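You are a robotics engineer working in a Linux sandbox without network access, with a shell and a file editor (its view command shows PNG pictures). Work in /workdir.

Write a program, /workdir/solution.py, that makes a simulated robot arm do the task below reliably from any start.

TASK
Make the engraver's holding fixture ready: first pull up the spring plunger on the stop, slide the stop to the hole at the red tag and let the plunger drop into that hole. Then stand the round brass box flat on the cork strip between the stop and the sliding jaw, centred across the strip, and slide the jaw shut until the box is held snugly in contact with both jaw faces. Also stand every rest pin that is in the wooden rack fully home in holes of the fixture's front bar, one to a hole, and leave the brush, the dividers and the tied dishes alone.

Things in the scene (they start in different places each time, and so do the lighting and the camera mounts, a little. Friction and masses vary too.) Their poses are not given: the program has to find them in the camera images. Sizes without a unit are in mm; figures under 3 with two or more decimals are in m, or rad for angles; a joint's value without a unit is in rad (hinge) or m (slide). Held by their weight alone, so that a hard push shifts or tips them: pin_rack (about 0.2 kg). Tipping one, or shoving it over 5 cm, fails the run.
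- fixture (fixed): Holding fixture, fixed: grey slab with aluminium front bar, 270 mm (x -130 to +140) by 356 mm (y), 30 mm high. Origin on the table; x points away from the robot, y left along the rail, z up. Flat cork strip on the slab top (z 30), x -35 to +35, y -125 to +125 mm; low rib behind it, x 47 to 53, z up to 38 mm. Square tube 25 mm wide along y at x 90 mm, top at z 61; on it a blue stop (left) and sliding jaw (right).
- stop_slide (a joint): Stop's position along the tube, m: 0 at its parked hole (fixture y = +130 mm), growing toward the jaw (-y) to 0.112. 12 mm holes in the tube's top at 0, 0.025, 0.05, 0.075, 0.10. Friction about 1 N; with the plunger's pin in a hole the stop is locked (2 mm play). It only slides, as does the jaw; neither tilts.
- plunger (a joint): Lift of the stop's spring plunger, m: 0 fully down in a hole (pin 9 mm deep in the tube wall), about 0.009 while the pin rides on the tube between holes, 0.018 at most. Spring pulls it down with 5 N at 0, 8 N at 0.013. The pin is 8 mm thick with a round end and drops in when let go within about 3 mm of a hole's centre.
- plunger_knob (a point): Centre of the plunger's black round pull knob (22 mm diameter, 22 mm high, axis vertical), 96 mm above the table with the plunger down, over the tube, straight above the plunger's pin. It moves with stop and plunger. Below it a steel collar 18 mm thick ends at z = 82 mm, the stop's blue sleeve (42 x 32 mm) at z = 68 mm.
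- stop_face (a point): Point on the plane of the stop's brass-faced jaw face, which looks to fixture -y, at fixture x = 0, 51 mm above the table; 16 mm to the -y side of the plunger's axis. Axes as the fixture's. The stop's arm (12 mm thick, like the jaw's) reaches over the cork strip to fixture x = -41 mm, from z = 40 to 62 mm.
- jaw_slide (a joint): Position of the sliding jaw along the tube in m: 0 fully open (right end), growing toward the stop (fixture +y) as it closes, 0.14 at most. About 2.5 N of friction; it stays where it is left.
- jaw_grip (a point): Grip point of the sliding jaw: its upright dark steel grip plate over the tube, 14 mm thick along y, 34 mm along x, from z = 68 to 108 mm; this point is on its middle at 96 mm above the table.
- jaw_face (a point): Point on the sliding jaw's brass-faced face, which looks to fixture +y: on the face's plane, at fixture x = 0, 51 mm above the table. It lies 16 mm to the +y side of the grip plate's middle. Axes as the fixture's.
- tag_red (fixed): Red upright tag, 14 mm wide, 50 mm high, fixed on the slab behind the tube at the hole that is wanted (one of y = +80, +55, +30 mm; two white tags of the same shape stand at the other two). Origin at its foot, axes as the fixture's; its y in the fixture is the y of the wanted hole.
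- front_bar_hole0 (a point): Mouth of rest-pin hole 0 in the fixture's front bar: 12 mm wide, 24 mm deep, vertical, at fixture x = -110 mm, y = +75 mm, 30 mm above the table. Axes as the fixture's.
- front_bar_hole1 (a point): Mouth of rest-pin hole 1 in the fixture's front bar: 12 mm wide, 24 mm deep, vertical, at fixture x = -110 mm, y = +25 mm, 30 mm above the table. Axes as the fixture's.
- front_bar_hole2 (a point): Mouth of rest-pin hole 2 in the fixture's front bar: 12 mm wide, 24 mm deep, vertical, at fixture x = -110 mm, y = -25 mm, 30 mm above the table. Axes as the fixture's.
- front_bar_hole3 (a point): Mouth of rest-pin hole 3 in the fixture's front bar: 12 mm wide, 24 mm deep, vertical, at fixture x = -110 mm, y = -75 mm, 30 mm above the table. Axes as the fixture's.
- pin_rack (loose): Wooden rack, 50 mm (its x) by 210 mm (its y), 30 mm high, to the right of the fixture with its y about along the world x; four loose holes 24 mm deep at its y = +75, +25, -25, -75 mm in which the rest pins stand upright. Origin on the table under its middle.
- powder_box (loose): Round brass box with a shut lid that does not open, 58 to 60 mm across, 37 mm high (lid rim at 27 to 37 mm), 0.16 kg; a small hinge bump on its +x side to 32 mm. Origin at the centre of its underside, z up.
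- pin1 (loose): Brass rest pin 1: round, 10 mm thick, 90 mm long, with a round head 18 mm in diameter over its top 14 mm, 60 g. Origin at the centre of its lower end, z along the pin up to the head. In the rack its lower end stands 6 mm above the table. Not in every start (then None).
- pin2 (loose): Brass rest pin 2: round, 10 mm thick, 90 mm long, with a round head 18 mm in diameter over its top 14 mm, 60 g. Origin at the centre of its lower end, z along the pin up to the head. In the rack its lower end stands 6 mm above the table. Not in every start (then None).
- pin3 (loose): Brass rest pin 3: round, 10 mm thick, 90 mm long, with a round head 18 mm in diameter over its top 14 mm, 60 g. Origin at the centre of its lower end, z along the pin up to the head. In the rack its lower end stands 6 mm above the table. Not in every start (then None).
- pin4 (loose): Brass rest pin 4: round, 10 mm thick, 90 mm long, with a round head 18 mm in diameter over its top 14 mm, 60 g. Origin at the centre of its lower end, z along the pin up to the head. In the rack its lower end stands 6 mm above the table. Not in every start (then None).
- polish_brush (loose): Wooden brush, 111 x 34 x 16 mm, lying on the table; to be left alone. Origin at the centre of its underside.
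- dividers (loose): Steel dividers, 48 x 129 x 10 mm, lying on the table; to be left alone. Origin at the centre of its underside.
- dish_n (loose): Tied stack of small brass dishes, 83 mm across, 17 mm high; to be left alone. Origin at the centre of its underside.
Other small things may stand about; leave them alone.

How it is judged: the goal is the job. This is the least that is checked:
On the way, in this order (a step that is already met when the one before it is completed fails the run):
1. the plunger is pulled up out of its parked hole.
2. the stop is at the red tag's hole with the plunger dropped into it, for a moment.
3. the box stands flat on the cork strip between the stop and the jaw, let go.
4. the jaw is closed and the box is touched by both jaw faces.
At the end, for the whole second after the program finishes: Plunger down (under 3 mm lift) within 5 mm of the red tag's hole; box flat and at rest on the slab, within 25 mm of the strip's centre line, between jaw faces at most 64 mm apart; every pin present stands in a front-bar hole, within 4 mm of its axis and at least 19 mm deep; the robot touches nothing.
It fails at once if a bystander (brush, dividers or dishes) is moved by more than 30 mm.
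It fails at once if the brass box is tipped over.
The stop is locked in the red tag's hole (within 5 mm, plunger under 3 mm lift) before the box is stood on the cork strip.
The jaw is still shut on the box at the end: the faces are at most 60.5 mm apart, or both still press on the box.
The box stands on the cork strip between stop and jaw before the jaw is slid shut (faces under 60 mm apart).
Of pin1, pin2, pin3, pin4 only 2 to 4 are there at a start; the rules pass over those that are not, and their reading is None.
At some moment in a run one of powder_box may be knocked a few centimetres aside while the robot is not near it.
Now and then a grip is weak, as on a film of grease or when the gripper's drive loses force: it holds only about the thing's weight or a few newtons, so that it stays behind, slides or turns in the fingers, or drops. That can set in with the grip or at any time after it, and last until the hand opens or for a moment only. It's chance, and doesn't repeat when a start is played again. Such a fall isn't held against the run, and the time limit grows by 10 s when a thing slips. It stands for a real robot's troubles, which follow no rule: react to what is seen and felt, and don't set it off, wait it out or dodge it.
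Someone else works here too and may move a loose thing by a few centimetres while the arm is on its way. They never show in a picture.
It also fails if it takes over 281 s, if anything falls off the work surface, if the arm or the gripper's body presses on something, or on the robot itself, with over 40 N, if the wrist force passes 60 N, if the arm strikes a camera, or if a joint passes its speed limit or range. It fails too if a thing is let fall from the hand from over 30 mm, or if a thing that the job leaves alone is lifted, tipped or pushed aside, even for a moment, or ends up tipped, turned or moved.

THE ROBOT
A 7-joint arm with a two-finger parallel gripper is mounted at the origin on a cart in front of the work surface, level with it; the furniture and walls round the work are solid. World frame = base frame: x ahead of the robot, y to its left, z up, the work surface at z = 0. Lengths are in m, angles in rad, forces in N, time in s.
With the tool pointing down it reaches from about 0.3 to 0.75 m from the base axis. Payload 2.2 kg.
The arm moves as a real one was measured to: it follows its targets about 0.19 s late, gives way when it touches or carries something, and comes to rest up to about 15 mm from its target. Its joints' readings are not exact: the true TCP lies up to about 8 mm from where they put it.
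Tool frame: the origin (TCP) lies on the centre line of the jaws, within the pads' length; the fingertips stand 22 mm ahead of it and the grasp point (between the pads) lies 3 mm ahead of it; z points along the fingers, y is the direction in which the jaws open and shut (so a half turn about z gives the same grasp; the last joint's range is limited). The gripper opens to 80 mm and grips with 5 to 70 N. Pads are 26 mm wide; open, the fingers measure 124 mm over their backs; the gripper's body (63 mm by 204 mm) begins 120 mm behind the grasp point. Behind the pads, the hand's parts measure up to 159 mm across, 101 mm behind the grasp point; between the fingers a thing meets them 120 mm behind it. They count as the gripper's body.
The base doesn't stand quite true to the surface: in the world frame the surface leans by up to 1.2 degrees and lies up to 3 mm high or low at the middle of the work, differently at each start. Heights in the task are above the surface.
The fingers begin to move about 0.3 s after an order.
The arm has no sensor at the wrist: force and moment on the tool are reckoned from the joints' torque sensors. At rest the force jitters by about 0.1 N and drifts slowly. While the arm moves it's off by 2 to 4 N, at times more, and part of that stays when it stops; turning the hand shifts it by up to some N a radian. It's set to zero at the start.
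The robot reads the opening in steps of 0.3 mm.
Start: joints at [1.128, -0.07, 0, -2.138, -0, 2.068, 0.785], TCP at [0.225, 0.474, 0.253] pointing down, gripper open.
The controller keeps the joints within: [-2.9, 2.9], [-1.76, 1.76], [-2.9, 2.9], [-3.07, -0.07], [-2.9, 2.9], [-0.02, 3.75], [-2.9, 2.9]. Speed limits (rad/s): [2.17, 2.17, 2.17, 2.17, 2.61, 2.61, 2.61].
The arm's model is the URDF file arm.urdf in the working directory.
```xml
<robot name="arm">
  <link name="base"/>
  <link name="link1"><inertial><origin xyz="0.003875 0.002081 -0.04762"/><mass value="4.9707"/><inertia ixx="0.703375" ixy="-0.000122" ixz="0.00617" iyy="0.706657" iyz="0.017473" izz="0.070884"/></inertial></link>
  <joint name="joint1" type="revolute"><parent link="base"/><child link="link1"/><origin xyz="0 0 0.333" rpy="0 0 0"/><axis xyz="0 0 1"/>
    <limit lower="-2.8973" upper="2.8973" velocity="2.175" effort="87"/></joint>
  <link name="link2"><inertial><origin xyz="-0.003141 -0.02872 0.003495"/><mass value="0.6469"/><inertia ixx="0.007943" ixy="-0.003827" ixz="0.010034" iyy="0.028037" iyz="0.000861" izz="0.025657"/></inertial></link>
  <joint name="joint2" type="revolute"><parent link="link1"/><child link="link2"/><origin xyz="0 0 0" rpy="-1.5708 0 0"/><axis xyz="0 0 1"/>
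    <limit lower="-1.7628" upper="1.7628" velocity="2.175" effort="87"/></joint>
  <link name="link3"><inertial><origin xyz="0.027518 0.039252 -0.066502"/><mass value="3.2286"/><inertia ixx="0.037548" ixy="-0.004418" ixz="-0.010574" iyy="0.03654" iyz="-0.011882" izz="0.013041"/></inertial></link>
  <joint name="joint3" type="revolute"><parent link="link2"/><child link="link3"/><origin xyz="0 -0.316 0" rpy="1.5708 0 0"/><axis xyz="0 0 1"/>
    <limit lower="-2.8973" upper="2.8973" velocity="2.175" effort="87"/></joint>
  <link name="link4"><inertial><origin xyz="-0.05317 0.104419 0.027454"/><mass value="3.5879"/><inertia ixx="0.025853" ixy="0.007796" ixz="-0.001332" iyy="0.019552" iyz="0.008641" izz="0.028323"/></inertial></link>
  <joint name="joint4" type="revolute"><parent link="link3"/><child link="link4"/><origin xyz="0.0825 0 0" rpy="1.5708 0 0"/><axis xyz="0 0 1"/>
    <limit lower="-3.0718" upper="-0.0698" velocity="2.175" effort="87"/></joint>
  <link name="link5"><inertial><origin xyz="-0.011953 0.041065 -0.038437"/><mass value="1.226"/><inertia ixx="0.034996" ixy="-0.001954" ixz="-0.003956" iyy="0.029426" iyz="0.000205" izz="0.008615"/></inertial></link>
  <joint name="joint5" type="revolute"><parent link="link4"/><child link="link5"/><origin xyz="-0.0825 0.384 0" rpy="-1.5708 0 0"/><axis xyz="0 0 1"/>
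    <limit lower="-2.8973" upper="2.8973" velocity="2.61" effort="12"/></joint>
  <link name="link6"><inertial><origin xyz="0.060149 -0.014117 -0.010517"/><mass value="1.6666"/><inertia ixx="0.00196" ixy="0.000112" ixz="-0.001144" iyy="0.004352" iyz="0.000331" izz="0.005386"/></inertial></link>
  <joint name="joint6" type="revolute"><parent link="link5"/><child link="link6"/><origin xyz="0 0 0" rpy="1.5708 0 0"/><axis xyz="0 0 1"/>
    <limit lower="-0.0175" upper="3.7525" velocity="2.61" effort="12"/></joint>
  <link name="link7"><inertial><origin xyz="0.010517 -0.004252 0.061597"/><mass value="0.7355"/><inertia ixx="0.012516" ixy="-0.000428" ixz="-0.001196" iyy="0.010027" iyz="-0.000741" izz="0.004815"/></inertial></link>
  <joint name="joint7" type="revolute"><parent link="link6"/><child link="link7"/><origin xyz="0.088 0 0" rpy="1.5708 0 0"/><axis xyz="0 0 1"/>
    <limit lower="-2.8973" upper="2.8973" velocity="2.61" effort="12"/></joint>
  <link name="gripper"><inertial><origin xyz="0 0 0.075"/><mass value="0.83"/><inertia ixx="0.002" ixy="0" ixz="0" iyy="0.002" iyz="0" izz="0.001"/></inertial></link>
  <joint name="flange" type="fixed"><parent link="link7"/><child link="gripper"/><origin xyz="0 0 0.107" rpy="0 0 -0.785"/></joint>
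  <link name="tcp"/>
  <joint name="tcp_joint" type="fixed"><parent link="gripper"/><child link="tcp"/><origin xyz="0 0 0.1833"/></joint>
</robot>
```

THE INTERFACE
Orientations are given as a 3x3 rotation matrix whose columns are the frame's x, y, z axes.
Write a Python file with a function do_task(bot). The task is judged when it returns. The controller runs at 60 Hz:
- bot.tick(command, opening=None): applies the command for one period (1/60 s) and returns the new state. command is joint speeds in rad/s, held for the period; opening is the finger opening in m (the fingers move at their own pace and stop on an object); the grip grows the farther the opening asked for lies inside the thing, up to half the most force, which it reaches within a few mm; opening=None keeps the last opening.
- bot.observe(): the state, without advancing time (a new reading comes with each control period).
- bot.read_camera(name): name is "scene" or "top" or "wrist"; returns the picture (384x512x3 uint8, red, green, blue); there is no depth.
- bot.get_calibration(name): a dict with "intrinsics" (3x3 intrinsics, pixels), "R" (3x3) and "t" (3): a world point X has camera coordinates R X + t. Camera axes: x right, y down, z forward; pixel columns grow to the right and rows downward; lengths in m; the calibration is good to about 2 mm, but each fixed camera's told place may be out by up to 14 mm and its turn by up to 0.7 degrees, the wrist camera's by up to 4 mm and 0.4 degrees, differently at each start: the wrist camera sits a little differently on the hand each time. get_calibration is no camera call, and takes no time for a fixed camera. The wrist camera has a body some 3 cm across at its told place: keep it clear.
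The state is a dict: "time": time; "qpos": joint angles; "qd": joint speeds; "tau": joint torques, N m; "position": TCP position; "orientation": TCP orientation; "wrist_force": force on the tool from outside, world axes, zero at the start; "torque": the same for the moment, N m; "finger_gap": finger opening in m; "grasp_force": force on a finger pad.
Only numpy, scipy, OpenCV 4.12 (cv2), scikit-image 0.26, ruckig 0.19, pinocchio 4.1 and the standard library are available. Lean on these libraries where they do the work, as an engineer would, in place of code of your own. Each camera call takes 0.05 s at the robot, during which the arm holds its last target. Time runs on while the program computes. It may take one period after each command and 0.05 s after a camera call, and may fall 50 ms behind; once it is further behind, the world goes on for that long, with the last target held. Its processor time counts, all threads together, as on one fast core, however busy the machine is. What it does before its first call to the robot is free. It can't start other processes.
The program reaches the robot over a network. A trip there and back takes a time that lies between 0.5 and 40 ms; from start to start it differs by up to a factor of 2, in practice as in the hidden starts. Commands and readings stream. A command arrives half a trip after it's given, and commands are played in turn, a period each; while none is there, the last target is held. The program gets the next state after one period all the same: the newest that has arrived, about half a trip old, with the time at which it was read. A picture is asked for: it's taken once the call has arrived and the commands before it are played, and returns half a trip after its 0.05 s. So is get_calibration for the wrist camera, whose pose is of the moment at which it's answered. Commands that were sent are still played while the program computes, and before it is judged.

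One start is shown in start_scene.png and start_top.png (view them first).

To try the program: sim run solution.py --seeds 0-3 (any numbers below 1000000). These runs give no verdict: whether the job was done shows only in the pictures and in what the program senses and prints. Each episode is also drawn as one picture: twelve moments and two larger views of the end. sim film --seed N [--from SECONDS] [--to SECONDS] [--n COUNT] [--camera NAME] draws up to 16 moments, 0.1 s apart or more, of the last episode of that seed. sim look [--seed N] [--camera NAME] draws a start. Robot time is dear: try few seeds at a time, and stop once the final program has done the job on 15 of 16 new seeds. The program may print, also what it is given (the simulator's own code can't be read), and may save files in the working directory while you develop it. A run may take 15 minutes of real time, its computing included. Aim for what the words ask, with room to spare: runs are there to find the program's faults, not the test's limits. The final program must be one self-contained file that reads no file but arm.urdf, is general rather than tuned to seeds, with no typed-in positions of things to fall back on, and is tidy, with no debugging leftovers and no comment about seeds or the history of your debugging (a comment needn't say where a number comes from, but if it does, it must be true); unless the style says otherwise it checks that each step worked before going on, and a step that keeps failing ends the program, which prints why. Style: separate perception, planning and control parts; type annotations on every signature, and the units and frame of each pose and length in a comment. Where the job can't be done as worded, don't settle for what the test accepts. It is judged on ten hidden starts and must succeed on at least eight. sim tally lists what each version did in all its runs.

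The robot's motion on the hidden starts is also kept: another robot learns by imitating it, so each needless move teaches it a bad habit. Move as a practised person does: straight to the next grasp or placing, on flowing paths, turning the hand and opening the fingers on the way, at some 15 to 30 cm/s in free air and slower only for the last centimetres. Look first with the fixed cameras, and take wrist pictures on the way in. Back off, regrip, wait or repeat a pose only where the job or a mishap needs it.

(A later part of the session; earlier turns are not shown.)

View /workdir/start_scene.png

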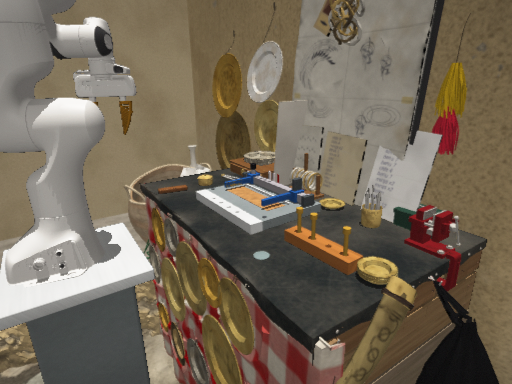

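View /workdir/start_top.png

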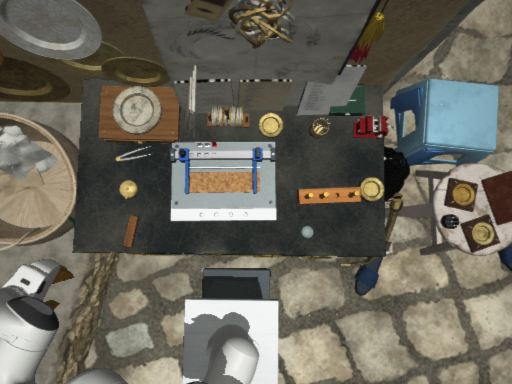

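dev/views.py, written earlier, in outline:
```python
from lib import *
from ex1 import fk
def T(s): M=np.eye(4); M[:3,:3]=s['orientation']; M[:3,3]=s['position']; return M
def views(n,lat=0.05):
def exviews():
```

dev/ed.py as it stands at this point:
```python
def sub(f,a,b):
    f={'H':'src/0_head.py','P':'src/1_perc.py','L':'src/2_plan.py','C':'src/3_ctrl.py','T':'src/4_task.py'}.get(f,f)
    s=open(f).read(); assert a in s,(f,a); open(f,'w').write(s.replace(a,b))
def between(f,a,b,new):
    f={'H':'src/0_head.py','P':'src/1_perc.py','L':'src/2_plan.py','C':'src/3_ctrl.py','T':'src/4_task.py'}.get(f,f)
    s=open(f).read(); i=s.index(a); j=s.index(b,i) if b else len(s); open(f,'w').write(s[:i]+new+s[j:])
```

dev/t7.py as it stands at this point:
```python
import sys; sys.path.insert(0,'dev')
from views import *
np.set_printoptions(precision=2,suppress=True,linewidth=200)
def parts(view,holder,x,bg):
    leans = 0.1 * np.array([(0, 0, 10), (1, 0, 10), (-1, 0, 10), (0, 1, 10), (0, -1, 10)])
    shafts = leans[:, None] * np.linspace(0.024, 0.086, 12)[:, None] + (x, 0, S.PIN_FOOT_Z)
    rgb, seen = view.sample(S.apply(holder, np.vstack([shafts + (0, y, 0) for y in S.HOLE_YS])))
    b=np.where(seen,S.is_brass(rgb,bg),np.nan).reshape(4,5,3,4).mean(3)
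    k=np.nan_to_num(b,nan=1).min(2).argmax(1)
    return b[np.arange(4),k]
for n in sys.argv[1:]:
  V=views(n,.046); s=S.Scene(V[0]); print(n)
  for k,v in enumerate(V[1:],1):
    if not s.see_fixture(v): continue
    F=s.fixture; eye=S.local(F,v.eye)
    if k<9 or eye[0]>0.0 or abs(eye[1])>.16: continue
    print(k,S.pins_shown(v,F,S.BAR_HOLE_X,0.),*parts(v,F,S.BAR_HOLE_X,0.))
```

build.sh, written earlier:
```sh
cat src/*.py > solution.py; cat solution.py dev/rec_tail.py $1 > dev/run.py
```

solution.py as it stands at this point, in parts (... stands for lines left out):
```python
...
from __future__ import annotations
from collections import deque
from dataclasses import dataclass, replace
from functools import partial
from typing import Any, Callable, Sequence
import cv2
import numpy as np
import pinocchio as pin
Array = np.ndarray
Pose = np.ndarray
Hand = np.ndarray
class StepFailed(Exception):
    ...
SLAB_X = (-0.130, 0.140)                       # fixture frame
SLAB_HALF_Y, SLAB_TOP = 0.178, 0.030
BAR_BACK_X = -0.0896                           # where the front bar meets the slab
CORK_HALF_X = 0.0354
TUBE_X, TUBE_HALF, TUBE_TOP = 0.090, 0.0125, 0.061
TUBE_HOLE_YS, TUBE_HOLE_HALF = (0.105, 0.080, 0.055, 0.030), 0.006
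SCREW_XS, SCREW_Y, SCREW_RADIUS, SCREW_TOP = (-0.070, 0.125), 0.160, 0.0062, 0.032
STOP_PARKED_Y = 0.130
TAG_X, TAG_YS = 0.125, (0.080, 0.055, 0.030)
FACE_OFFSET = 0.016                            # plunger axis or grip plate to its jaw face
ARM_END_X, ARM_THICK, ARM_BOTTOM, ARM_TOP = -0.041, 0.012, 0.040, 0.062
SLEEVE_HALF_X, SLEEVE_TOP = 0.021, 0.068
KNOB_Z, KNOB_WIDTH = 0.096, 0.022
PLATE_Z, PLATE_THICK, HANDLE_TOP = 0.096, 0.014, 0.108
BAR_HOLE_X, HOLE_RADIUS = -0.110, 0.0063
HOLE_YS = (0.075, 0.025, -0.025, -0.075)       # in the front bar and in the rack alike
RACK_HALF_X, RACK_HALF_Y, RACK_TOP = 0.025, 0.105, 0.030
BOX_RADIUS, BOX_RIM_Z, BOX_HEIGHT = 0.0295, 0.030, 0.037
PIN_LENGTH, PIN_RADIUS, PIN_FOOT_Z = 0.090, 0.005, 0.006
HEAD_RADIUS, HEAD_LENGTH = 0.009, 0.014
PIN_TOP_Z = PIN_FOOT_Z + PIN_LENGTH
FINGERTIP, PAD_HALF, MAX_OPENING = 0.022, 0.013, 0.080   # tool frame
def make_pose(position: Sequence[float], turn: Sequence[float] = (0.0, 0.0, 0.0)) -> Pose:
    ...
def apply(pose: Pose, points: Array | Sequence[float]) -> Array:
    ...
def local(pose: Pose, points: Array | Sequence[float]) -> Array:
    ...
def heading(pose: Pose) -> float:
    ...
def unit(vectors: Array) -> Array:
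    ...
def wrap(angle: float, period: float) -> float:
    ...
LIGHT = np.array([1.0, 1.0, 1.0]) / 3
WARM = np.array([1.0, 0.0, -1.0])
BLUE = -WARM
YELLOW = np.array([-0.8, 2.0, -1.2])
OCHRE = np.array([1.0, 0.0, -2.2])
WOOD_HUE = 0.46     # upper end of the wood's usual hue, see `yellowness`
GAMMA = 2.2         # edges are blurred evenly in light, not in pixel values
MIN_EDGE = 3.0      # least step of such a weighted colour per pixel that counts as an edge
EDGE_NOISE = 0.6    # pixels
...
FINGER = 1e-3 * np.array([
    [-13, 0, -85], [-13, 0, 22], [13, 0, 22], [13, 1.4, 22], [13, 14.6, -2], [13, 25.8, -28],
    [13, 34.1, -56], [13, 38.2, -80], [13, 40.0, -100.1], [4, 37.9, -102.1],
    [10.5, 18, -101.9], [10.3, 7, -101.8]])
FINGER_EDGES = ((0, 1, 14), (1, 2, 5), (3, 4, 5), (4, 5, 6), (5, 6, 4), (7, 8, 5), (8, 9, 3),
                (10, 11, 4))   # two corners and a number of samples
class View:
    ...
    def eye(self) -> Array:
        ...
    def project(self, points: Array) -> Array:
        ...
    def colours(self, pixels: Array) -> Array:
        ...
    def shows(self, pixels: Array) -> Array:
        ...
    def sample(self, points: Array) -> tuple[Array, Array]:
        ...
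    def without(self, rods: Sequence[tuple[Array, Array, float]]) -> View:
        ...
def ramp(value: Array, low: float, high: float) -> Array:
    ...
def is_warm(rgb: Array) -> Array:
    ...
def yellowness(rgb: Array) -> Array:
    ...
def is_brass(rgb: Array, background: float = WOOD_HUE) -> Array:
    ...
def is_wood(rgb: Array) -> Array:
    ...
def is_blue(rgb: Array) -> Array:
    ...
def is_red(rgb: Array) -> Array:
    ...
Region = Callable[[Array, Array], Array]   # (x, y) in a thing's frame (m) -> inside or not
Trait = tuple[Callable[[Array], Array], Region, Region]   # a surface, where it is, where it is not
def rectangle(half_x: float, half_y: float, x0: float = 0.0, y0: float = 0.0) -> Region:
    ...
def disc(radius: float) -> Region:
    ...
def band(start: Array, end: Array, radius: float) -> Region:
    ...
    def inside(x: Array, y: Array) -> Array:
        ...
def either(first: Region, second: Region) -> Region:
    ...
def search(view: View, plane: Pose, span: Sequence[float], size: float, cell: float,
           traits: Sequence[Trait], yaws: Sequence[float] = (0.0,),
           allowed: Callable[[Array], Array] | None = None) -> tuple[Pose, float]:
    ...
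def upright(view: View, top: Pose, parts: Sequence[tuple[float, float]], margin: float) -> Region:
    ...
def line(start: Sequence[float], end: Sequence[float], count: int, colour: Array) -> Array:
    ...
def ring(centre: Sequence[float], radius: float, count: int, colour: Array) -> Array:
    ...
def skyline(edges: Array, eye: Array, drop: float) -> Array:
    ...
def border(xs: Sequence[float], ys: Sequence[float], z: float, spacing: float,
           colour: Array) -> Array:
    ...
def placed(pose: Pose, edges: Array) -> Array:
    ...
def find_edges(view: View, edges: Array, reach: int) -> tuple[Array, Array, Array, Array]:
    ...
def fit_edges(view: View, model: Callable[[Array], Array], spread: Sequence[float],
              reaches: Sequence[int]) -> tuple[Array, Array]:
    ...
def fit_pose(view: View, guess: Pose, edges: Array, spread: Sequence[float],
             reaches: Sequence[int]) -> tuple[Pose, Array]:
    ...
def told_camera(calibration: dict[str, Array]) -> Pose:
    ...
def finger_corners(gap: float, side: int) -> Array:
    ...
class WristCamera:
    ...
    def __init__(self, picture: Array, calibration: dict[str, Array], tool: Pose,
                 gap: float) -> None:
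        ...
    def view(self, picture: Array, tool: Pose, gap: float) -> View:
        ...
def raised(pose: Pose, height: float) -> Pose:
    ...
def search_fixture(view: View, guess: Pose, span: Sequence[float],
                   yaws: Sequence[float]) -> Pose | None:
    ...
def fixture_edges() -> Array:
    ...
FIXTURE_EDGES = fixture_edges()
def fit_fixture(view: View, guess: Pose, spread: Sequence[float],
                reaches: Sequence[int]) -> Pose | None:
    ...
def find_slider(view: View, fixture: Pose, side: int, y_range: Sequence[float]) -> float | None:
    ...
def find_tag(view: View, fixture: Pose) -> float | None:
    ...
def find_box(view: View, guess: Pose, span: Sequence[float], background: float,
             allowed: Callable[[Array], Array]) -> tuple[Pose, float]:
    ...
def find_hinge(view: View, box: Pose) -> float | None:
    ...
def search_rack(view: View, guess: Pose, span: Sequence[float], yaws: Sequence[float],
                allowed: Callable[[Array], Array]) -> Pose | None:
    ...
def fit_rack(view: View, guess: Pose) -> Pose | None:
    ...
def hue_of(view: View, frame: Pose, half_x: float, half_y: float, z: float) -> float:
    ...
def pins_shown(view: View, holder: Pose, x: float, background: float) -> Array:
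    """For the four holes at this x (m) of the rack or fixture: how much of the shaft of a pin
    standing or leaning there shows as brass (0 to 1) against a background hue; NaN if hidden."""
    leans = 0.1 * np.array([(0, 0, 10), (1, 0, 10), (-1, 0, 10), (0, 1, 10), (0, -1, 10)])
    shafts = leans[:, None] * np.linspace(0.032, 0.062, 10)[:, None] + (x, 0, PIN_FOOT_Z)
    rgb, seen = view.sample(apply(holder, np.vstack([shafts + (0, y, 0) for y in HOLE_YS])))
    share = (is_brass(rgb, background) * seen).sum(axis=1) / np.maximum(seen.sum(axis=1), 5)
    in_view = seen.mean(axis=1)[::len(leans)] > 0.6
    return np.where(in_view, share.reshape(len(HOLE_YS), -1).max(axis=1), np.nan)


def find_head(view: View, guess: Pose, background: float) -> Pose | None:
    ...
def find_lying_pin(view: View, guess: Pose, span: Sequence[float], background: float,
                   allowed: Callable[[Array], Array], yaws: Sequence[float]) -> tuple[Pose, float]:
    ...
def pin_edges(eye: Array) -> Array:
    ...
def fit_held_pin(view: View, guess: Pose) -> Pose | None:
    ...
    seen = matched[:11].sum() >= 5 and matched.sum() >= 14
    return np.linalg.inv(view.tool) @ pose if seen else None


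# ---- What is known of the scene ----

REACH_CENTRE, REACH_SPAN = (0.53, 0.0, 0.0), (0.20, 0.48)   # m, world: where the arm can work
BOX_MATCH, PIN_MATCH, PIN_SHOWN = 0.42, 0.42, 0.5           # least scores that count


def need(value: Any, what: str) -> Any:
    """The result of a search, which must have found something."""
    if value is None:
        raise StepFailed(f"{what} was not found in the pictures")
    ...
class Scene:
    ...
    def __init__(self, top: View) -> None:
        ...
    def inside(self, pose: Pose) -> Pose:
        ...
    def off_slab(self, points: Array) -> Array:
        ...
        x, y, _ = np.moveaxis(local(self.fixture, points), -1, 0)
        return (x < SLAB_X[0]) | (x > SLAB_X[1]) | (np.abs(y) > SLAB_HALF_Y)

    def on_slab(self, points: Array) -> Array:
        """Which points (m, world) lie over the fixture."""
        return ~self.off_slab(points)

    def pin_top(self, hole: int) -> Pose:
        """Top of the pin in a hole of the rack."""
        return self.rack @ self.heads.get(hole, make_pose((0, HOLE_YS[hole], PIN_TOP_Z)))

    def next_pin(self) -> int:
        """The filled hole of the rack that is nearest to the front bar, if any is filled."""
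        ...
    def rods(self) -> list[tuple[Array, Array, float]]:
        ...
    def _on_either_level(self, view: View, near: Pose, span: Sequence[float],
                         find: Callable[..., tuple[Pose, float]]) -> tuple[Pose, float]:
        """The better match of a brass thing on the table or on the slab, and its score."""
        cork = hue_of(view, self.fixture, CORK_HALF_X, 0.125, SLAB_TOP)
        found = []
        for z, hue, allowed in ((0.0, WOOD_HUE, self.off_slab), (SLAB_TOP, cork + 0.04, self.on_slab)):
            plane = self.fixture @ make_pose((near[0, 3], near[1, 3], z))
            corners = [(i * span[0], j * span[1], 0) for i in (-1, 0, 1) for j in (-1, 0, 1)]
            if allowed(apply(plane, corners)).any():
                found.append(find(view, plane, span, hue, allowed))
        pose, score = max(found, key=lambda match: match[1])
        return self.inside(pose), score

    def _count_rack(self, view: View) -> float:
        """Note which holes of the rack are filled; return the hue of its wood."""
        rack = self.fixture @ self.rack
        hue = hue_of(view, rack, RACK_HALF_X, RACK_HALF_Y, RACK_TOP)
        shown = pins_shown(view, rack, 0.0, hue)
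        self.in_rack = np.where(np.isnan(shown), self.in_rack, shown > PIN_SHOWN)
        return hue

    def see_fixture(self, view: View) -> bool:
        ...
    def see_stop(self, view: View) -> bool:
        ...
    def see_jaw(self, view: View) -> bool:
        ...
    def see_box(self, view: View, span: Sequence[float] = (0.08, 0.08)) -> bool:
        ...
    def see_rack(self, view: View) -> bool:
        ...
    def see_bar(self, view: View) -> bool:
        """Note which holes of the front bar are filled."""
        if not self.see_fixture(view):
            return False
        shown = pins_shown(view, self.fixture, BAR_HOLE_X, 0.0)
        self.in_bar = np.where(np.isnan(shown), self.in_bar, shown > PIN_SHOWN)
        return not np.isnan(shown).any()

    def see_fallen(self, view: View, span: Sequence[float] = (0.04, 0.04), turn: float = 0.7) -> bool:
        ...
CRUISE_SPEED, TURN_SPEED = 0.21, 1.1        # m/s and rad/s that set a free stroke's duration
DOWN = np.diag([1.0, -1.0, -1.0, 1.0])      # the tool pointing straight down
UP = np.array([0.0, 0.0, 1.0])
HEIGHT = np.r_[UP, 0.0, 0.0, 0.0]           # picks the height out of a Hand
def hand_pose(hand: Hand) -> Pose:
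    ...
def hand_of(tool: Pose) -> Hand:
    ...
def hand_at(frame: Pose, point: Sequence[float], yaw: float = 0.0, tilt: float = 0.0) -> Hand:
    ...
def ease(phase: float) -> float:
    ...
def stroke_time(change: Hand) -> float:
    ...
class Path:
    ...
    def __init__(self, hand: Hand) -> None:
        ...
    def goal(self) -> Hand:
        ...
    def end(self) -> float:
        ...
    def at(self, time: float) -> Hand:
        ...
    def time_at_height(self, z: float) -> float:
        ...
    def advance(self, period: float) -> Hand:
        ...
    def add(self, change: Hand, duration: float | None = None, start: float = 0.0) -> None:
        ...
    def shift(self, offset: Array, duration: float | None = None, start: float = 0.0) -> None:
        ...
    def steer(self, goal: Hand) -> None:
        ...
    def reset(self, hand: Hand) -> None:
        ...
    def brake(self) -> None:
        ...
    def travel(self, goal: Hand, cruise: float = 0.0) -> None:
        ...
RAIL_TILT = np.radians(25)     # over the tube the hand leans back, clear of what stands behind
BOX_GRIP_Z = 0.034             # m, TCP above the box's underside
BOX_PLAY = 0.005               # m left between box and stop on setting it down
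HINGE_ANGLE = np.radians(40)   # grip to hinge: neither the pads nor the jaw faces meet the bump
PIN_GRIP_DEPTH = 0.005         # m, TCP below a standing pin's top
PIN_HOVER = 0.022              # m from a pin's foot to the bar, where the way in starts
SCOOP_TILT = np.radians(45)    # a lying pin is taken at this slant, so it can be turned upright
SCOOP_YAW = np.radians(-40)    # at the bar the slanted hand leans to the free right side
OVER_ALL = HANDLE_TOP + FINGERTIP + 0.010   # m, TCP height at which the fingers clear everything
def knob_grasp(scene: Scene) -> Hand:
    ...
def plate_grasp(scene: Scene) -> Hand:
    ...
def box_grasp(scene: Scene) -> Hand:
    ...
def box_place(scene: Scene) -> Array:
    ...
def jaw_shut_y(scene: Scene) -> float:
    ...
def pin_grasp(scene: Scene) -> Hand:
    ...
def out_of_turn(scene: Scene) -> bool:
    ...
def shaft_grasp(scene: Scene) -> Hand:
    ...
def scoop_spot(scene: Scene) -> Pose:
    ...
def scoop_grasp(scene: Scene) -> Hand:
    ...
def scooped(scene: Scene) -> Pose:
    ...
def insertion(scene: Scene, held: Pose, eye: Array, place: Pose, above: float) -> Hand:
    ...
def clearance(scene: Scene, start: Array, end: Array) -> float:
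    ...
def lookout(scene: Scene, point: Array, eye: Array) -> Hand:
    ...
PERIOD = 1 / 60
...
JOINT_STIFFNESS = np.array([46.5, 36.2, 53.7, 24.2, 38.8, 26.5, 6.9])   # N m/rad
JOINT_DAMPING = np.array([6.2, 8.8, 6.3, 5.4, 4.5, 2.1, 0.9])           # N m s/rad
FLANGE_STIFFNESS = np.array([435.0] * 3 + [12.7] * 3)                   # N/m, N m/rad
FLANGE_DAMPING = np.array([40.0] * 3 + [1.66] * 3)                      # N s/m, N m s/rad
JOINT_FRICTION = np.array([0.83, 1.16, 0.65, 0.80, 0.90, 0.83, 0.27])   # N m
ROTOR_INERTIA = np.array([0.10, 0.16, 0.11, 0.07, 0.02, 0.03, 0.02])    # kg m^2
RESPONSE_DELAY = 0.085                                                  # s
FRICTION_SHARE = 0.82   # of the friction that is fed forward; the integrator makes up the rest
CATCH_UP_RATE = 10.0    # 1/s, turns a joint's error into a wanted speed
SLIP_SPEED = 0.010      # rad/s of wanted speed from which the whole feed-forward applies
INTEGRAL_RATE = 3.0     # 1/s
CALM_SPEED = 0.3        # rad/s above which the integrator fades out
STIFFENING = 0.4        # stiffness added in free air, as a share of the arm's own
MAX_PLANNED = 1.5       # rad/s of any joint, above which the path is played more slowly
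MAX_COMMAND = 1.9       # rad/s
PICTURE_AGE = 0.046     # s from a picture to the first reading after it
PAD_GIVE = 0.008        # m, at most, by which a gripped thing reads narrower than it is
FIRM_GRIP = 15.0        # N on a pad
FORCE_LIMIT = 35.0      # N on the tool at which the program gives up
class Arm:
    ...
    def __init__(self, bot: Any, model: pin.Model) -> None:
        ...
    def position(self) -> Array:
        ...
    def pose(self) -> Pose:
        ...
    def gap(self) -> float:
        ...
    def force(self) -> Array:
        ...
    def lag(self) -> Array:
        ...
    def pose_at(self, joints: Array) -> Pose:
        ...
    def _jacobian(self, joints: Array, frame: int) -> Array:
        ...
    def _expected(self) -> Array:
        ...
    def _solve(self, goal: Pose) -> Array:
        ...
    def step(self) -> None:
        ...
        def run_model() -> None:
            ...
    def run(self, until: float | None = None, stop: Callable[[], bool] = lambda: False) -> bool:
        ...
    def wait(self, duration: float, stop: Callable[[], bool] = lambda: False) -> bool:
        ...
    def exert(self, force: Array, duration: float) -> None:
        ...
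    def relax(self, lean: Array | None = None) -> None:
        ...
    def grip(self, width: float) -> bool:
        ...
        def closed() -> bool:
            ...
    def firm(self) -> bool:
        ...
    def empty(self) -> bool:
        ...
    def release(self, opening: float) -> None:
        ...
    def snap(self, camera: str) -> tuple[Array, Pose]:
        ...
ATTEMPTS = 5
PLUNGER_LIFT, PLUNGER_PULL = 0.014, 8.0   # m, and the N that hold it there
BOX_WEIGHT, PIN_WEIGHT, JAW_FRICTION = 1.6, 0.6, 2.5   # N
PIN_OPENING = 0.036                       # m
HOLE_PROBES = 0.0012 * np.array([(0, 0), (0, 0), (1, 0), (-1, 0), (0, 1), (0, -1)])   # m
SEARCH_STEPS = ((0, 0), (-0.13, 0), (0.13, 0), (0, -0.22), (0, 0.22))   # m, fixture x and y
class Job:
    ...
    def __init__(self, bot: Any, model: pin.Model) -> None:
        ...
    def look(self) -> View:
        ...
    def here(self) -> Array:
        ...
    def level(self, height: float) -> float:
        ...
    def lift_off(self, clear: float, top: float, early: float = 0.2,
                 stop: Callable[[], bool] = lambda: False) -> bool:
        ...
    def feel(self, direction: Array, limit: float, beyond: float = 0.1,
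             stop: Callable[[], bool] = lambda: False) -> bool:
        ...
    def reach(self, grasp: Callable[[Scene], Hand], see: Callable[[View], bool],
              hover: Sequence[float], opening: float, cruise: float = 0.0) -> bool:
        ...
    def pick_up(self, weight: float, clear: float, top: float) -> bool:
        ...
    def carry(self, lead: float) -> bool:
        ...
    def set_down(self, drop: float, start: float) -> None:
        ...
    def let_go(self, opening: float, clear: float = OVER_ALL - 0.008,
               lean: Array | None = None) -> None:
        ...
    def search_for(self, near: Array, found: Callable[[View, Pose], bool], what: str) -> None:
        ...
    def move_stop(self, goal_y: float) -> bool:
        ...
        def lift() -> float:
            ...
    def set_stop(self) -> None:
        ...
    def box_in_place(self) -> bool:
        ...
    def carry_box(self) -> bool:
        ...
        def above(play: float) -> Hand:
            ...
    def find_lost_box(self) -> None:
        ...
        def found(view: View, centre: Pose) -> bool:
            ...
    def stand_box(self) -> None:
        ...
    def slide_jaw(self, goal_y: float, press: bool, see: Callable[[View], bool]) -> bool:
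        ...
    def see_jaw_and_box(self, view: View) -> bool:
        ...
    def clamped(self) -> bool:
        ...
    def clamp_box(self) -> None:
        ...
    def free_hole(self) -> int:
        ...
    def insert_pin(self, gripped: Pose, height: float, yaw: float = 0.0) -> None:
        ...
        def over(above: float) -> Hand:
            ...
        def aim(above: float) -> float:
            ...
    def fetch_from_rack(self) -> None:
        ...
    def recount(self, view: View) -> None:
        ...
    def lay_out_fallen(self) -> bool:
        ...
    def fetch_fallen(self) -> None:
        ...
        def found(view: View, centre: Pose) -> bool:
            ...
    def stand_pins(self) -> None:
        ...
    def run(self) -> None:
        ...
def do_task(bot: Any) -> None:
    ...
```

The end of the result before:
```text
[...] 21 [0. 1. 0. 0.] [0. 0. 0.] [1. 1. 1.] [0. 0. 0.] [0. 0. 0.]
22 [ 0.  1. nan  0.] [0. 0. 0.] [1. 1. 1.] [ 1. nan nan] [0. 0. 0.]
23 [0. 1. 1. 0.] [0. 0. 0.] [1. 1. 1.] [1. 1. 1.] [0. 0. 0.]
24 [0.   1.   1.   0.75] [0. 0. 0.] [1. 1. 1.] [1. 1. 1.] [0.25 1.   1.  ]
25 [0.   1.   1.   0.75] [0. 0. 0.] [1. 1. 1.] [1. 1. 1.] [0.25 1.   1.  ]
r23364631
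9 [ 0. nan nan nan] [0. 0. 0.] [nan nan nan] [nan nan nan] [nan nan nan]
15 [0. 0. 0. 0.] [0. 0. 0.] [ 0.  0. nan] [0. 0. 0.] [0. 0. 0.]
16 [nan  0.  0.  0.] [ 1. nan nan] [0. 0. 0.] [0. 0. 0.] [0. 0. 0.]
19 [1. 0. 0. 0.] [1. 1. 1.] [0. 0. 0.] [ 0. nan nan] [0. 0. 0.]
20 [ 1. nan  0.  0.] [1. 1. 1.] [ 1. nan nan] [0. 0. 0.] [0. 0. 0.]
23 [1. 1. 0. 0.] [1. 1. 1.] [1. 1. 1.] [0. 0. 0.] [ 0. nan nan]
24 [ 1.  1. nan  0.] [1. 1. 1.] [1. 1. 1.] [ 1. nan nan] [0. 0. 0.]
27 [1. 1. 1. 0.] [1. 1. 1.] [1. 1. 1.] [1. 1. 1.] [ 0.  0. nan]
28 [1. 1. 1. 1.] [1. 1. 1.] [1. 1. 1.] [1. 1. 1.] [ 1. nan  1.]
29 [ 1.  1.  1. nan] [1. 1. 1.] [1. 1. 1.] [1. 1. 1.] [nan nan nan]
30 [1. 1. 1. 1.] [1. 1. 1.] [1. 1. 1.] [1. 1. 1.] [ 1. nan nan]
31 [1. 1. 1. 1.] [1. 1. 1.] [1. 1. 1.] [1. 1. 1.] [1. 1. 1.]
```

```bash
cd /workdir && cat > dev/t8.py <<'E'
import sys; sys.path.insert(0,'dev')
from views import *
from functools import partial
np.set_printoptions(precision=0,suppress=True,linewidth=200)
for n in sys.argv[1:]:
  V=views(n,.046); s=S.Scene(V[0]); print(n); s.box=S.make_pose((0,s.tag_y-.045,.03)); s.stop_y=s.tag_y; s.jaw_y=s.tag_y-.09
  s.in_rack[:]=False
  for k,v in enumerate(V[1:],1):
    if not s.see_fixture(v): continue
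    F=s.fixture; eye=S.local(F,v.eye)
    if k<10: continue
    rods = [(S.apply(s.fixture, a), S.apply(s.fixture, b), r) for a, b, r in s.rods()]
    p,sc=s._on_either_level(v.without(rods),S.make_pose(eye*(1,1,0)),(.12,.2),partial(S.find_lying_pin,yaws=np.arange(-3.14,3.14,.175)))
    print(k,eye*1e3,p[:3,3]*1e3,'%.2f'%sc)
E
python dev/t8.py r22763095 r23364569 r23364631
```

```text
r22763095
10 [  52. -133.  324.] [ -47. -338.    0.] 0.42
11 [  28. -216.  309.] [ -45. -326.    0.] 0.44
12 [  21. -242.  297.] [ -43. -443.   -0.] 0.39
13 [-98.  -5. 358.] [ -76. -111.   30.] 0.90
14 [-56. -78. 355.] [ -76. -110.   30.] 0.91
15 [ -36. -155.  327.] [ -76. -111.   30.] 0.89
18 [ 74. -62. 288.] [151. -91.   0.] 0.00
19 [ 52. -85. 204.] [  -1. -189.   -0.] 0.00
20 [ 50. -82. 197.] [  -3. -186.    0.] 0.00
21 [ 41. -74. 200.] [ -33. -187.   -0.] 0.00
22 [ 51. -82. 201.] [  -2. -186.    0.] 0.00
23 [ 41. -75. 200.] [ -66. -188.    0.] 0.00
24 [ 52. -83. 200.] [  -1. -187.   -0.] 0.00
25 [ 42. -76. 199.] [ -71. -189.    0.] 0.00
26 [ 50. -83. 200.] [  -3. -187.    0.] 0.00
27 [  47. -214.  278.] [ -58. -338.   -0.] 0.53
28 [  29. -277.  295.] [ -55. -456.    0.] 0.51
29 [-26. -35. 301.] [-140.  -65.    0.] 0.51
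30 [-34.  -4. 292.] [-139.  -35.    0.] 0.49
31 [  17. -296.  306.] [ -54. -456.   -0.] 0.48
33 [-27. -84. 301.] [-139. -112.    0.] 0.51
34 [-34. -56. 293.] [-138.  -84.    0.] 0.49
35 [-38. -56. 306.] [-130.   13.   30.] 0.28
r23364569
10 [  46. -185.  327.] [ -72. -390.    0.] 0.51
11 [  23. -275.  311.] [ -80. -436.   -0.] 0.56
12 [-101.   -6.  358.] [ -85. -118.   30.] 0.55
13 [ -18. -248.  355.] [ -65. -404.    0.] 0.55
14 [   6. -333.  319.] [ -68. -414.    0.] 0.42
15 [-33.  25. 356.] [ -86. -118.   30.] 0.50
16 [-30.  47. 298.] [ -86. -118.   30.] 0.54
17 [-36.  47. 288.] [ -86. -117.   30.] 0.56
18 [-34.  48. 290.] [ -87. -117.   30.] 0.54
19 [  -3. -307.  308.] [ -72. -422.    0.] 0.47
20 [   2. -382.  303.] [ -98. -556.    0.] 0.34
21 [-34. -28. 357.] [ -86. -117.   30.] 0.48
22 [-21.  -1. 284.] [ -86. -117.   30.] 0.54
23 [-25.  -4. 302.] [ -87. -117.   30.] 0.53
24 [-110.   -2.  364.] [ -85. -117.   30.] 0.53
25 [-110.   -2.  362.] [ -85. -117.   30.] 0.54
r23364631
10 [ 71. -23. 323.] [ 190. -167.    0.] 0.20
11 [ 88. -87. 323.] [216. -47.  -0.] 0.42
12 [ 90.  12. 284.] [218.  35.  -0.] 0.35
13 [  55. -186.  321.] [ -37. -338.   -0.] 0.48
14 [  41. -269.  308.] [ -34. -443.    0.] 0.50
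15 [-30.  67. 300.] [-148.   36.   -0.] 0.43
16 [-31.  95. 289.] [-140.   66.    0.] 0.41
17 [  30. -254.  304.] [ -32. -450.    0.] 0.52
18 [  41. -326.  302.] [  -5. -471.    0.] 0.48
19 [-29.  14. 301.] [-143.  -12.    0.] 0.39
20 [-33.  46. 292.] [-139.   16.    0.] 0.38
21 [  30. -300.  304.] [  -5. -442.    0.] 0.51
22 [  42. -373.  303.] [ -26. -470.   -0.] 0.43
23 [-28. -35. 300.] [-142.  -61.   -0.] 0.42
24 [-33.  -5. 292.] [-139.  -34.    0.] 0.40
27 [-22. -79. 305.] [-131.  111.    0.] 0.58
28 [-17. -53. 280.] [-137.  108.    0.] 0.59
29 [-29. -53. 281.] [-132.  108.    0.] 0.57
30 [-25. -54. 276.] [-135.  110.    0.] 0.59
31 [-22. -55. 299.] [-130.  103.    0.] 0.56
```

```bash
cd /workdir && PYTHONPATH=dev:$PYTHONPATH python - <<'E'
from ed import *
sub('P','''        for z, hue, allowed in ((0.0, WOOD_HUE, self.off_slab), (SLAB_TOP, cork + 0.04, self.on_slab)):''',
'''        for z, hue, allowed in ((0.0, WOOD_HUE, self.off_slab), (SLAB_TOP, 0.0, self.on_metal),
                                (SLAB_TOP, cork + 0.04, self.on_slab)):''')
sub('P','"""The better match of a brass thing on the table or on the slab, and its score."""','"""The best match of a brass thing on the table, the bare slab or the cork, and its score."""')
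sub('P','''    def pin_top(self''','''    def on_metal(self, points: Array) -> Array:
        """Which points (m, world) lie over the fixture but clear of its cork."""
        return self.on_slab(points) & (np.abs(local(self.fixture, points)[..., 0]) > CORK_HALF_X + 0.006)

    def pin_top(self''')
sub('P','BOX_MATCH, PIN_MATCH, PIN_SHOWN = 0.42, 0.42, 0.5           # least scores that count','''BOX_MATCH, PIN_MATCH = 0.42, 0.5                            # least scores that count
SHOWN_IN_RACK, SHOWN_IN_BAR = 0.5, 0.9                      # brass shows better against metal''')
sub('P','self.in_rack, shown > PIN_SHOWN','self.in_rack, shown > SHOWN_IN_RACK')
sub('P','self.in_bar, shown > PIN_SHOWN','self.in_bar, shown > SHOWN_IN_BAR')
sub('P','np.linspace(0.032, 0.062, 10)','np.linspace(0.026, 0.062, 10)')
E
sh dev/build.sh; python dev/t8.py r23364569 | head -8;  python dev/t7.py r23364569 r23364631 | cut -c1-32
cat > dev/t9.py <<'E'
import sys; sys.path.insert(0,'dev')
from views import *
np.set_printoptions(precision=2,suppress=True,linewidth=200)
o=S.pins_shown; L=[]
def f(v,h,x,b):
    r=o(v,h,x,b)
    if x==0: L.extend(r)
    return r
S.pins_shown=f
for n in sys.argv[1:]:
  V=views(n,.046); s=S.Scene(V[0])
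  for k,v in enumerate(V[1:],1):
    if not s.see_fixture(v): continue
    if S.local(s.fixture,v.eye)[1]<-.14: s.see_rack(v)
L=np.array(L); L=L[~np.isnan(L)]; print(len(L),np.sort(L[(L>.1)&(L<.95)]))
E
python dev/t9.py r22194935 r22764506 r22763095 r23364569 r23364631; cat dev/t4.py; python dev/t4.py | tail -50
```

```text
r23364569
10 [  46. -185.  327.] [ -72. -390.    0.] 0.51
11 [  23. -275.  311.] [ -80. -436.   -0.] 0.56
12 [-101.   -6.  358.] [ -86. -117.   30.] 0.87
13 [ -18. -248.  355.] [ -86. -114.   30.] 0.86
14 [   6. -333.  319.] [ -82. -128.   30.] 0.69
15 [-33.  25. 356.] [ -86. -118.   30.] 0.91
16 [-30.  47. 298.] [ -86. -117.   30.] 0.90
r23364569
12 [0.   0.   0.   0.61] [0. 0. 
15 [0. 0. 0. 0.] [0. 0. 0.] [0. 
16 [0. 1. 0. 0.] [0. 0. 0.] [ 1.
17 [ 0. nan  0.  0.] [0. 0. 0.] 
18 [0. 1. 0. 0.] [0. 0. 0.] [1. 
21 [0. 1. 0. 0.] [0. 0. 0.] [1. 
22 [ 0.  1. nan  0.] [0. 0. 0.] 
23 [0. 1. 1. 0.] [0. 0. 0.] [1. 
24 [0.   1.   1.   0.63] [0. 0. 
25 [0.   1.   1.   0.64] [0. 0. 
r23364631
9 [ 0. nan nan nan] [0. 0. 0.] [
15 [0. 0. 0. 0.] [0. 0. 0.] [ 0.
16 [nan  0.  0.  0.] [ 1. nan na
19 [1. 0. 0. 0.] [1. 1. 1.] [0. 
20 [ 1. nan  0.  0.] [1. 1. 1.] 
23 [1. 1. 0. 0.] [1. 1. 1.] [1. 
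24 [ 1.  1. nan  0.] [1. 1. 1.] 
27 [1. 1. 1. 0.] [1. 1. 1.] [1. 
28 [1. 1. 1. 1.] [1. 1. 1.] [1. 
29 [ 1.  1.  1. nan] [1. 1. 1.] 
30 [1. 1. 1. 1.] [1. 1. 1.] [1. 
31 [1. 1. 1. 1.] [1. 1. 1.] [1. 
136 [0.14 0.19]
import sys; sys.path.insert(0,'dev')
from views import *
c=pickle.load(open('data/cal0.pkl','rb'))['top'][1]
fb=S.find_box; sc=[]
def g(*a): r=fb(*a); sc.append(r[1]); return r
S.find_box=g
sr=S.search
def g2(*a,**k): r=sr(*a,**k); sc.append(r[1]); return r
S.search=g2
for i in range(48):
    v=S.View(cv2.imread(f'data/look/t{i}.png')[...,::-1].astype('f4'),c['intrinsics'],S.told_camera(c)); sc.clear(); t=time.time()
    try: s=S.Scene(v); print(i,pp(s.fixture)[:2],pp(s.fixture)[5],s.tag_y,round(s.jaw_y,3),'box',pp(s.box)[:2],'rack',pp(s.rack)[:2],pp(s.rack)[5],S.pins_shown(v,s.fixture@s.rack,0,S.hue_of(v,s.fixture@s.rack,.025,.105,.03)),np.round(sc,2),round(time.time()-t,2))
    except Exception as e: print(i,'FAIL',e,sc)
V=views('r22194935'); s=S.Scene(V[0])
for k,v in enumerate(V[1:],1):
    if k not in(4,5): s.see_fixture(v)
    if k==7: s.box=S.make_pose((0,-.02,.03))
    if k>3: sc.clear(); t=time.time(); ok=s.see_box(v); print(k,ok,pp(s.box)[:3],pp(s.fixture@s.box)[:2],np.round(sc,2),s.hinge,round(time.time()-t,3),S.pins_shown(v,s.fixture,-.11,0))
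17 [545.7, 6.5] -6.97 0.03 -0.117 box [-67.7, 375.1] rack [-7.9, -326.9] 12.19 [0. 0. 1. 1.] [0.81 0.75 0.78 0.78 0.78] 0.08
18 [524.8, 2.3] -4.68 0.03 -0.123 box [-35.8, 352.9] rack [-9.4, -331.6] -2.03 [1. 1. 1. 1.] [0.81 0.88 0.93 0.93 0.78] 0.08
19 [515.1, 37.3] -1.93 0.08 -0.111 box [-23.7, 314.1] rack [5.4, -344.0] 7.05 [0. 1. 1. 0.] [0.8  0.92 0.93 0.93 0.83] 0.08
20 [516.2, 8.4] -1.96 0.03 -0.12 box [-43.1, 378.3] rack [-14.9, -300.7] 9.81 [1. 0. 1. 1.] [0.83 0.81 0.86 0.86 0.82] 0.08
21 [495.3, 51.8] -7.94 0.055 -0.125 box [-20.3, 295.2] rack [16.4, -353.6] -1.25 [1. 1. 1. 0.] [0.82 0.9  0.93 0.93 0.77] 0.08
22 [492.7, 30.5] -0.08 0.08 -0.128 box [-16.1, 313.5] rack [-3.9, -341.0] -4.75 [1. 0. 1. 1.] [0.84 0.84 0.89 0.89 0.8 ] 0.08
23 [531.0, 35.2] -2.69 0.03 -0.124 box [-16.8, 358.4] rack [-15.2, -322.1] 2.65 [0. 1. 1. 0.] [0.84 0.82 0.87 0.87 0.72] 0.08
24 [525.7, -1.7] -1.23 0.08 -0.128 box [-14.8, 331.4] rack [-39.3, -337.7] 3.73 [1. 1. 1. 1.] [0.81 0.83 0.87 0.87 0.72] 0.08
25 [512.9, 6.9] -6.62 0.055 -0.119 box [-60.7, 376.6] rack [-4.2, -314.3] 2.49 [1. 1. 1. 1.] [0.82 0.82 0.88 0.88 0.75] 0.08
26 [511.7, 3.4] 2.27 0.03 -0.114 box [20.0, 344.1] rack [-56.8, -307.2] 4.02 [1. 1. 0. 0.] [0.79 0.9  0.93 0.93 0.84] 0.09
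27 [534.6, 16.1] -1.25 0.055 -0.106 box [-22.8, 330.5] rack [-12.0, -304.7] 5.19 [1. 1. 1. 1.] [0.76 0.89 0.91 0.91 0.79] 0.08
28 [532.5, 72.1] 6.55 0.055 -0.113 box [-8.6, 324.0] rack [-103.4, -361.8] -0.8 [1. 1. 0. 0.] [0.82 0.85 0.89 0.89 0.81] 0.08
29 [489.6, 27.6] -0.14 0.055 -0.131 box [-19.4, 322.3] rack [-13.7, -341.4] -4.97 [1. 1. 1. 0.] [0.8  0.86 0.9  0.9  0.79] 0.08
30 [526.6, -15.4] -6.37 0.055 -0.122 box [-30.2, 337.2] rack [27.9, -301.5] 5.56 [1. 1. 1. 1.] [0.86 0.89 0.91 0.91 0.68] 0.08
31 [532.7, 23.2] 1.2 0.03 -0.127 box [15.5, 345.6] rack [-48.6, -324.6] -10.52 [0. 1. 1. 1.] [0.92 0.82 0.87 0.87 0.79] 0.08
32 [514.9, 67.2] -6.18 0.08 -0.114 box [-35.5, 319.8] rack [-18.6, -381.4] 0.85 [1. 1. 1. 1.] [0.82 0.86 0.88 0.88 0.84] 0.08
33 [491.1, -22.6] -7.38 0.08 -0.113 box [-61.1, 361.7] rack [0.4, -326.0] 1.58 [1. 1. 1. 1.] [0.84 0.86 0.91 0.91 0.77] 0.08
34 [524.2, 45.9] 5.96 0.08 -0.114 box [51.0, 335.6] rack [-74.7, -364.1] -3.51 [1.   1.   1.   0.96] [0.79 0.82 0.88 0.88 0.71] 0.1
35 [518.8, 27.2] 3.97 0.055 -0.12 box [31.0, 313.4] rack [-88.0, -329.9] 2.42 [1. 1. 1. 0.] [0.78 0.86 0.9  0.9  0.81] 0.12
36 [494.6, -4.1] -2.11 0.03 -0.131 box [-15.3, 370.8] rack [7.4, -322.5] -6.67 [1. 0. 1. 0.] [0.83 0.84 0.89 0.89 0.79] 0.11
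37 [500.2, 24.3] -1.41 0.03 -0.123 box [-15.4, 333.5] rack [-43.6, -337.8] 0.75 [1. 0. 1. 1.] [0.83 0.87 0.91 0.91 0.69] 0.1
38 [500.6, -8.9] 1.62 0.055 -0.111 box [36.2, 383.1] rack [-63.5, -310.6] -4.83 [1. 1. 1. 1.] [0.83 0.87 0.92 0.92 0.77] 0.11
39 [530.5, 9.7] -2.81 0.055 -0.117 box [-63.4, 342.6] rack [-31.9, -339.0] -1.52 [1. 0. 1. 1.] [0.8  0.84 0.9  0.9  0.8 ] 0.12
40 [514.5, -17.8] -0.39 0.03 -0.127 box [17.1, 349.9] rack [-50.4, -314.4] 2.73 [1. 1. 1. 1.] [0.82 0.86 0.9  0.9  0.72] 0.14
41 [490.5, 53.3] -0.67 0.03 -0.122 box [18.8, 316.9] rack [-34.7, -375.9] -9.21 [1. 0. 1. 1.] [0.79 0.85 0.91 0.91 0.8 ] 0.15
42 [501.0, 45.3] -5.13 0.08 -0.124 box [-59.1, 344.7] rack [-15.5, -350.8] 10.19 [1. 1. 1. 1.] [0.83 0.86 0.89 0.89 0.81] 0.11
43 [520.0, -10.2] -1.24 0.03 -0.126 box [-42.5, 348.4] rack [-12.4, -303.5] 6.86 [1.   1.   0.   0.99] [0.85 0.82 0.86 0.86 0.78] 0.09
44 [509.3, -27.8] 5.73 0.055 -0.122 box [48.2, 342.7] rack [-56.7, -291.4] 0.08 [1. 1. 1. 0.] [0.82 0.84 0.86 0.86 0.8 ] 0.08
45 [515.7, -9.2] 1.89 0.055 -0.119 box [-44.1, 351.9] rack [-37.9, -302.9] -5.8 [1. 1. 1. 1.] [0.83 0.84 0.88 0.88 0.74] 0.08
46 [520.8, 23.5] -2.52 0.055 -0.118 box [-4.1, 348.6] rack [-16.5, -354.0] 7.72 [1.   1.   1.   0.97] [0.86 0.81 0.88 0.88 0.75] 0.09
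47 [535.6, 26.8] -0.75 0.03 -0.113 box [-38.8, 320.7] rack [-15.8, -353.6] -0.53 [1. 1. 1. 1.] [0.83 0.84 0.91 0.91 0.68] 0.09
4 True [-59.2, 395.4, 0.0] [496.0, 386.0] [0.75 0.77 0.77] 0.2617993877991494 0.013 [nan nan nan nan]
5 True [-58.2, 394.4, 0.0] [497.0, 384.9] [0.61 0.54 0.54] 0.2617993877991494 0.011 [nan nan nan nan]
6 False [-58.2, 394.4, 0.0] [499.2, 380.2] [ 0. -0. -0.] 0.2617993877991494 0.011 [ 0.  0.  0. nan]
7 True [1.0, -15.0, 30.0] [544.3, -31.8] [0.14 0.13 0.13 0.72 0.72 0.72] 0.2617993877991494 0.023 [ 0.  0. nan nan]
8 False [1.0, -15.0, 30.0] [544.4, -28.7] [0.2  0.18 0.18 0.21 0.19 0.19] 0.2617993877991494 0.024 [nan nan nan nan]
9 False [1.0, -15.0, 30.0] [545.3, -25.7] [0.2  0.17 0.17 0.13 0.12 0.12] 0.2617993877991494 0.022 [nan nan nan nan]
10 True [2.0, -10.0, 30.0] [545.8, -24.6] [0.12 0.12 0.12 0.75 0.76 0.76] 0.2617993877991494 0.023 [ 0. nan nan nan]
11 True [1.0, -6.0, 30.0] [543.2, -23.2] [0.13 0.08 0.08 0.84 0.76 0.76] 0.2617993877991494 0.023 [nan  0.  0.  0.]
12 True [2.0, -13.0, 30.0] [548.1, -28.3] [0.07 0.06 0.06 0.9  0.88 0.88] 0.2617993877991494 0.022 [0.   0.   0.21 0.  ]
13 True [3.0, -14.0, 30.0] [549.6, -28.3] [0.06 0.06 0.06 0.87 0.85 0.85] 0.2617993877991494 0.021 [0. 1. 0. 0.]
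14 True [1.0, -6.0, 30.0] [543.1, -24.2] [0.12 0.09 0.09 0.75 0.67 0.67] 0.2617993877991494 0.024 [nan  1.  0.  0.]
15 False [1.0, -6.0, 30.0] [541.2, -23.7] [0.12 0.08 0.08 0.07 0.03 0.03] 0.2617993877991494 0.024 [nan nan nan  0.]
16 True [2.0, -10.0, 30.0] [546.9, -24.4] [0.07 0.06 0.06 0.9  0.88 0.88] 0.2617993877991494 0.022 [ 0.  1.  0. nan]
17 True [3.0, -12.0, 30.0] [548.8, -26.7] [0.06 0.06 0.06 0.9  0.86 0.86] 0.2617993877991494 0.022 [0. 1. 1. 0.]
18 False [3.0, -12.0, 30.0] [543.8, -29.6] [0.12 0.09 0.09 0.15 0.1  0.1 ] 0.2617993877991494 0.021 [nan nan  1.  0.]
19 False [3.0, -12.0, 30.0] [542.8, -30.8] [0.13 0.08 0.08 0.07 0.03 0.03] 0.2617993877991494 0.021 [nan nan nan nan]
20 True [2.0, -9.0, 30.0] [546.3, -25.1] [0.06 0.06 0.06 0.91 0.9  0.9 ] 0.2617993877991494 0.022 [0. 1. 1. 0.]
21 True [3.0, -10.0, 30.0] [547.9, -25.2] [0.06 0.06 0.06 0.88 0.87 0.87] 0.2617993877991494 0.023 [0. 1. 1. 1.]
22 True [3.0, -10.0, 30.0] [547.8, -25.7] [0.06 0.06 0.06 0.86 0.89 0.89] 0.2617993877991494 0.023 [0. 1. 1. 1.]
```

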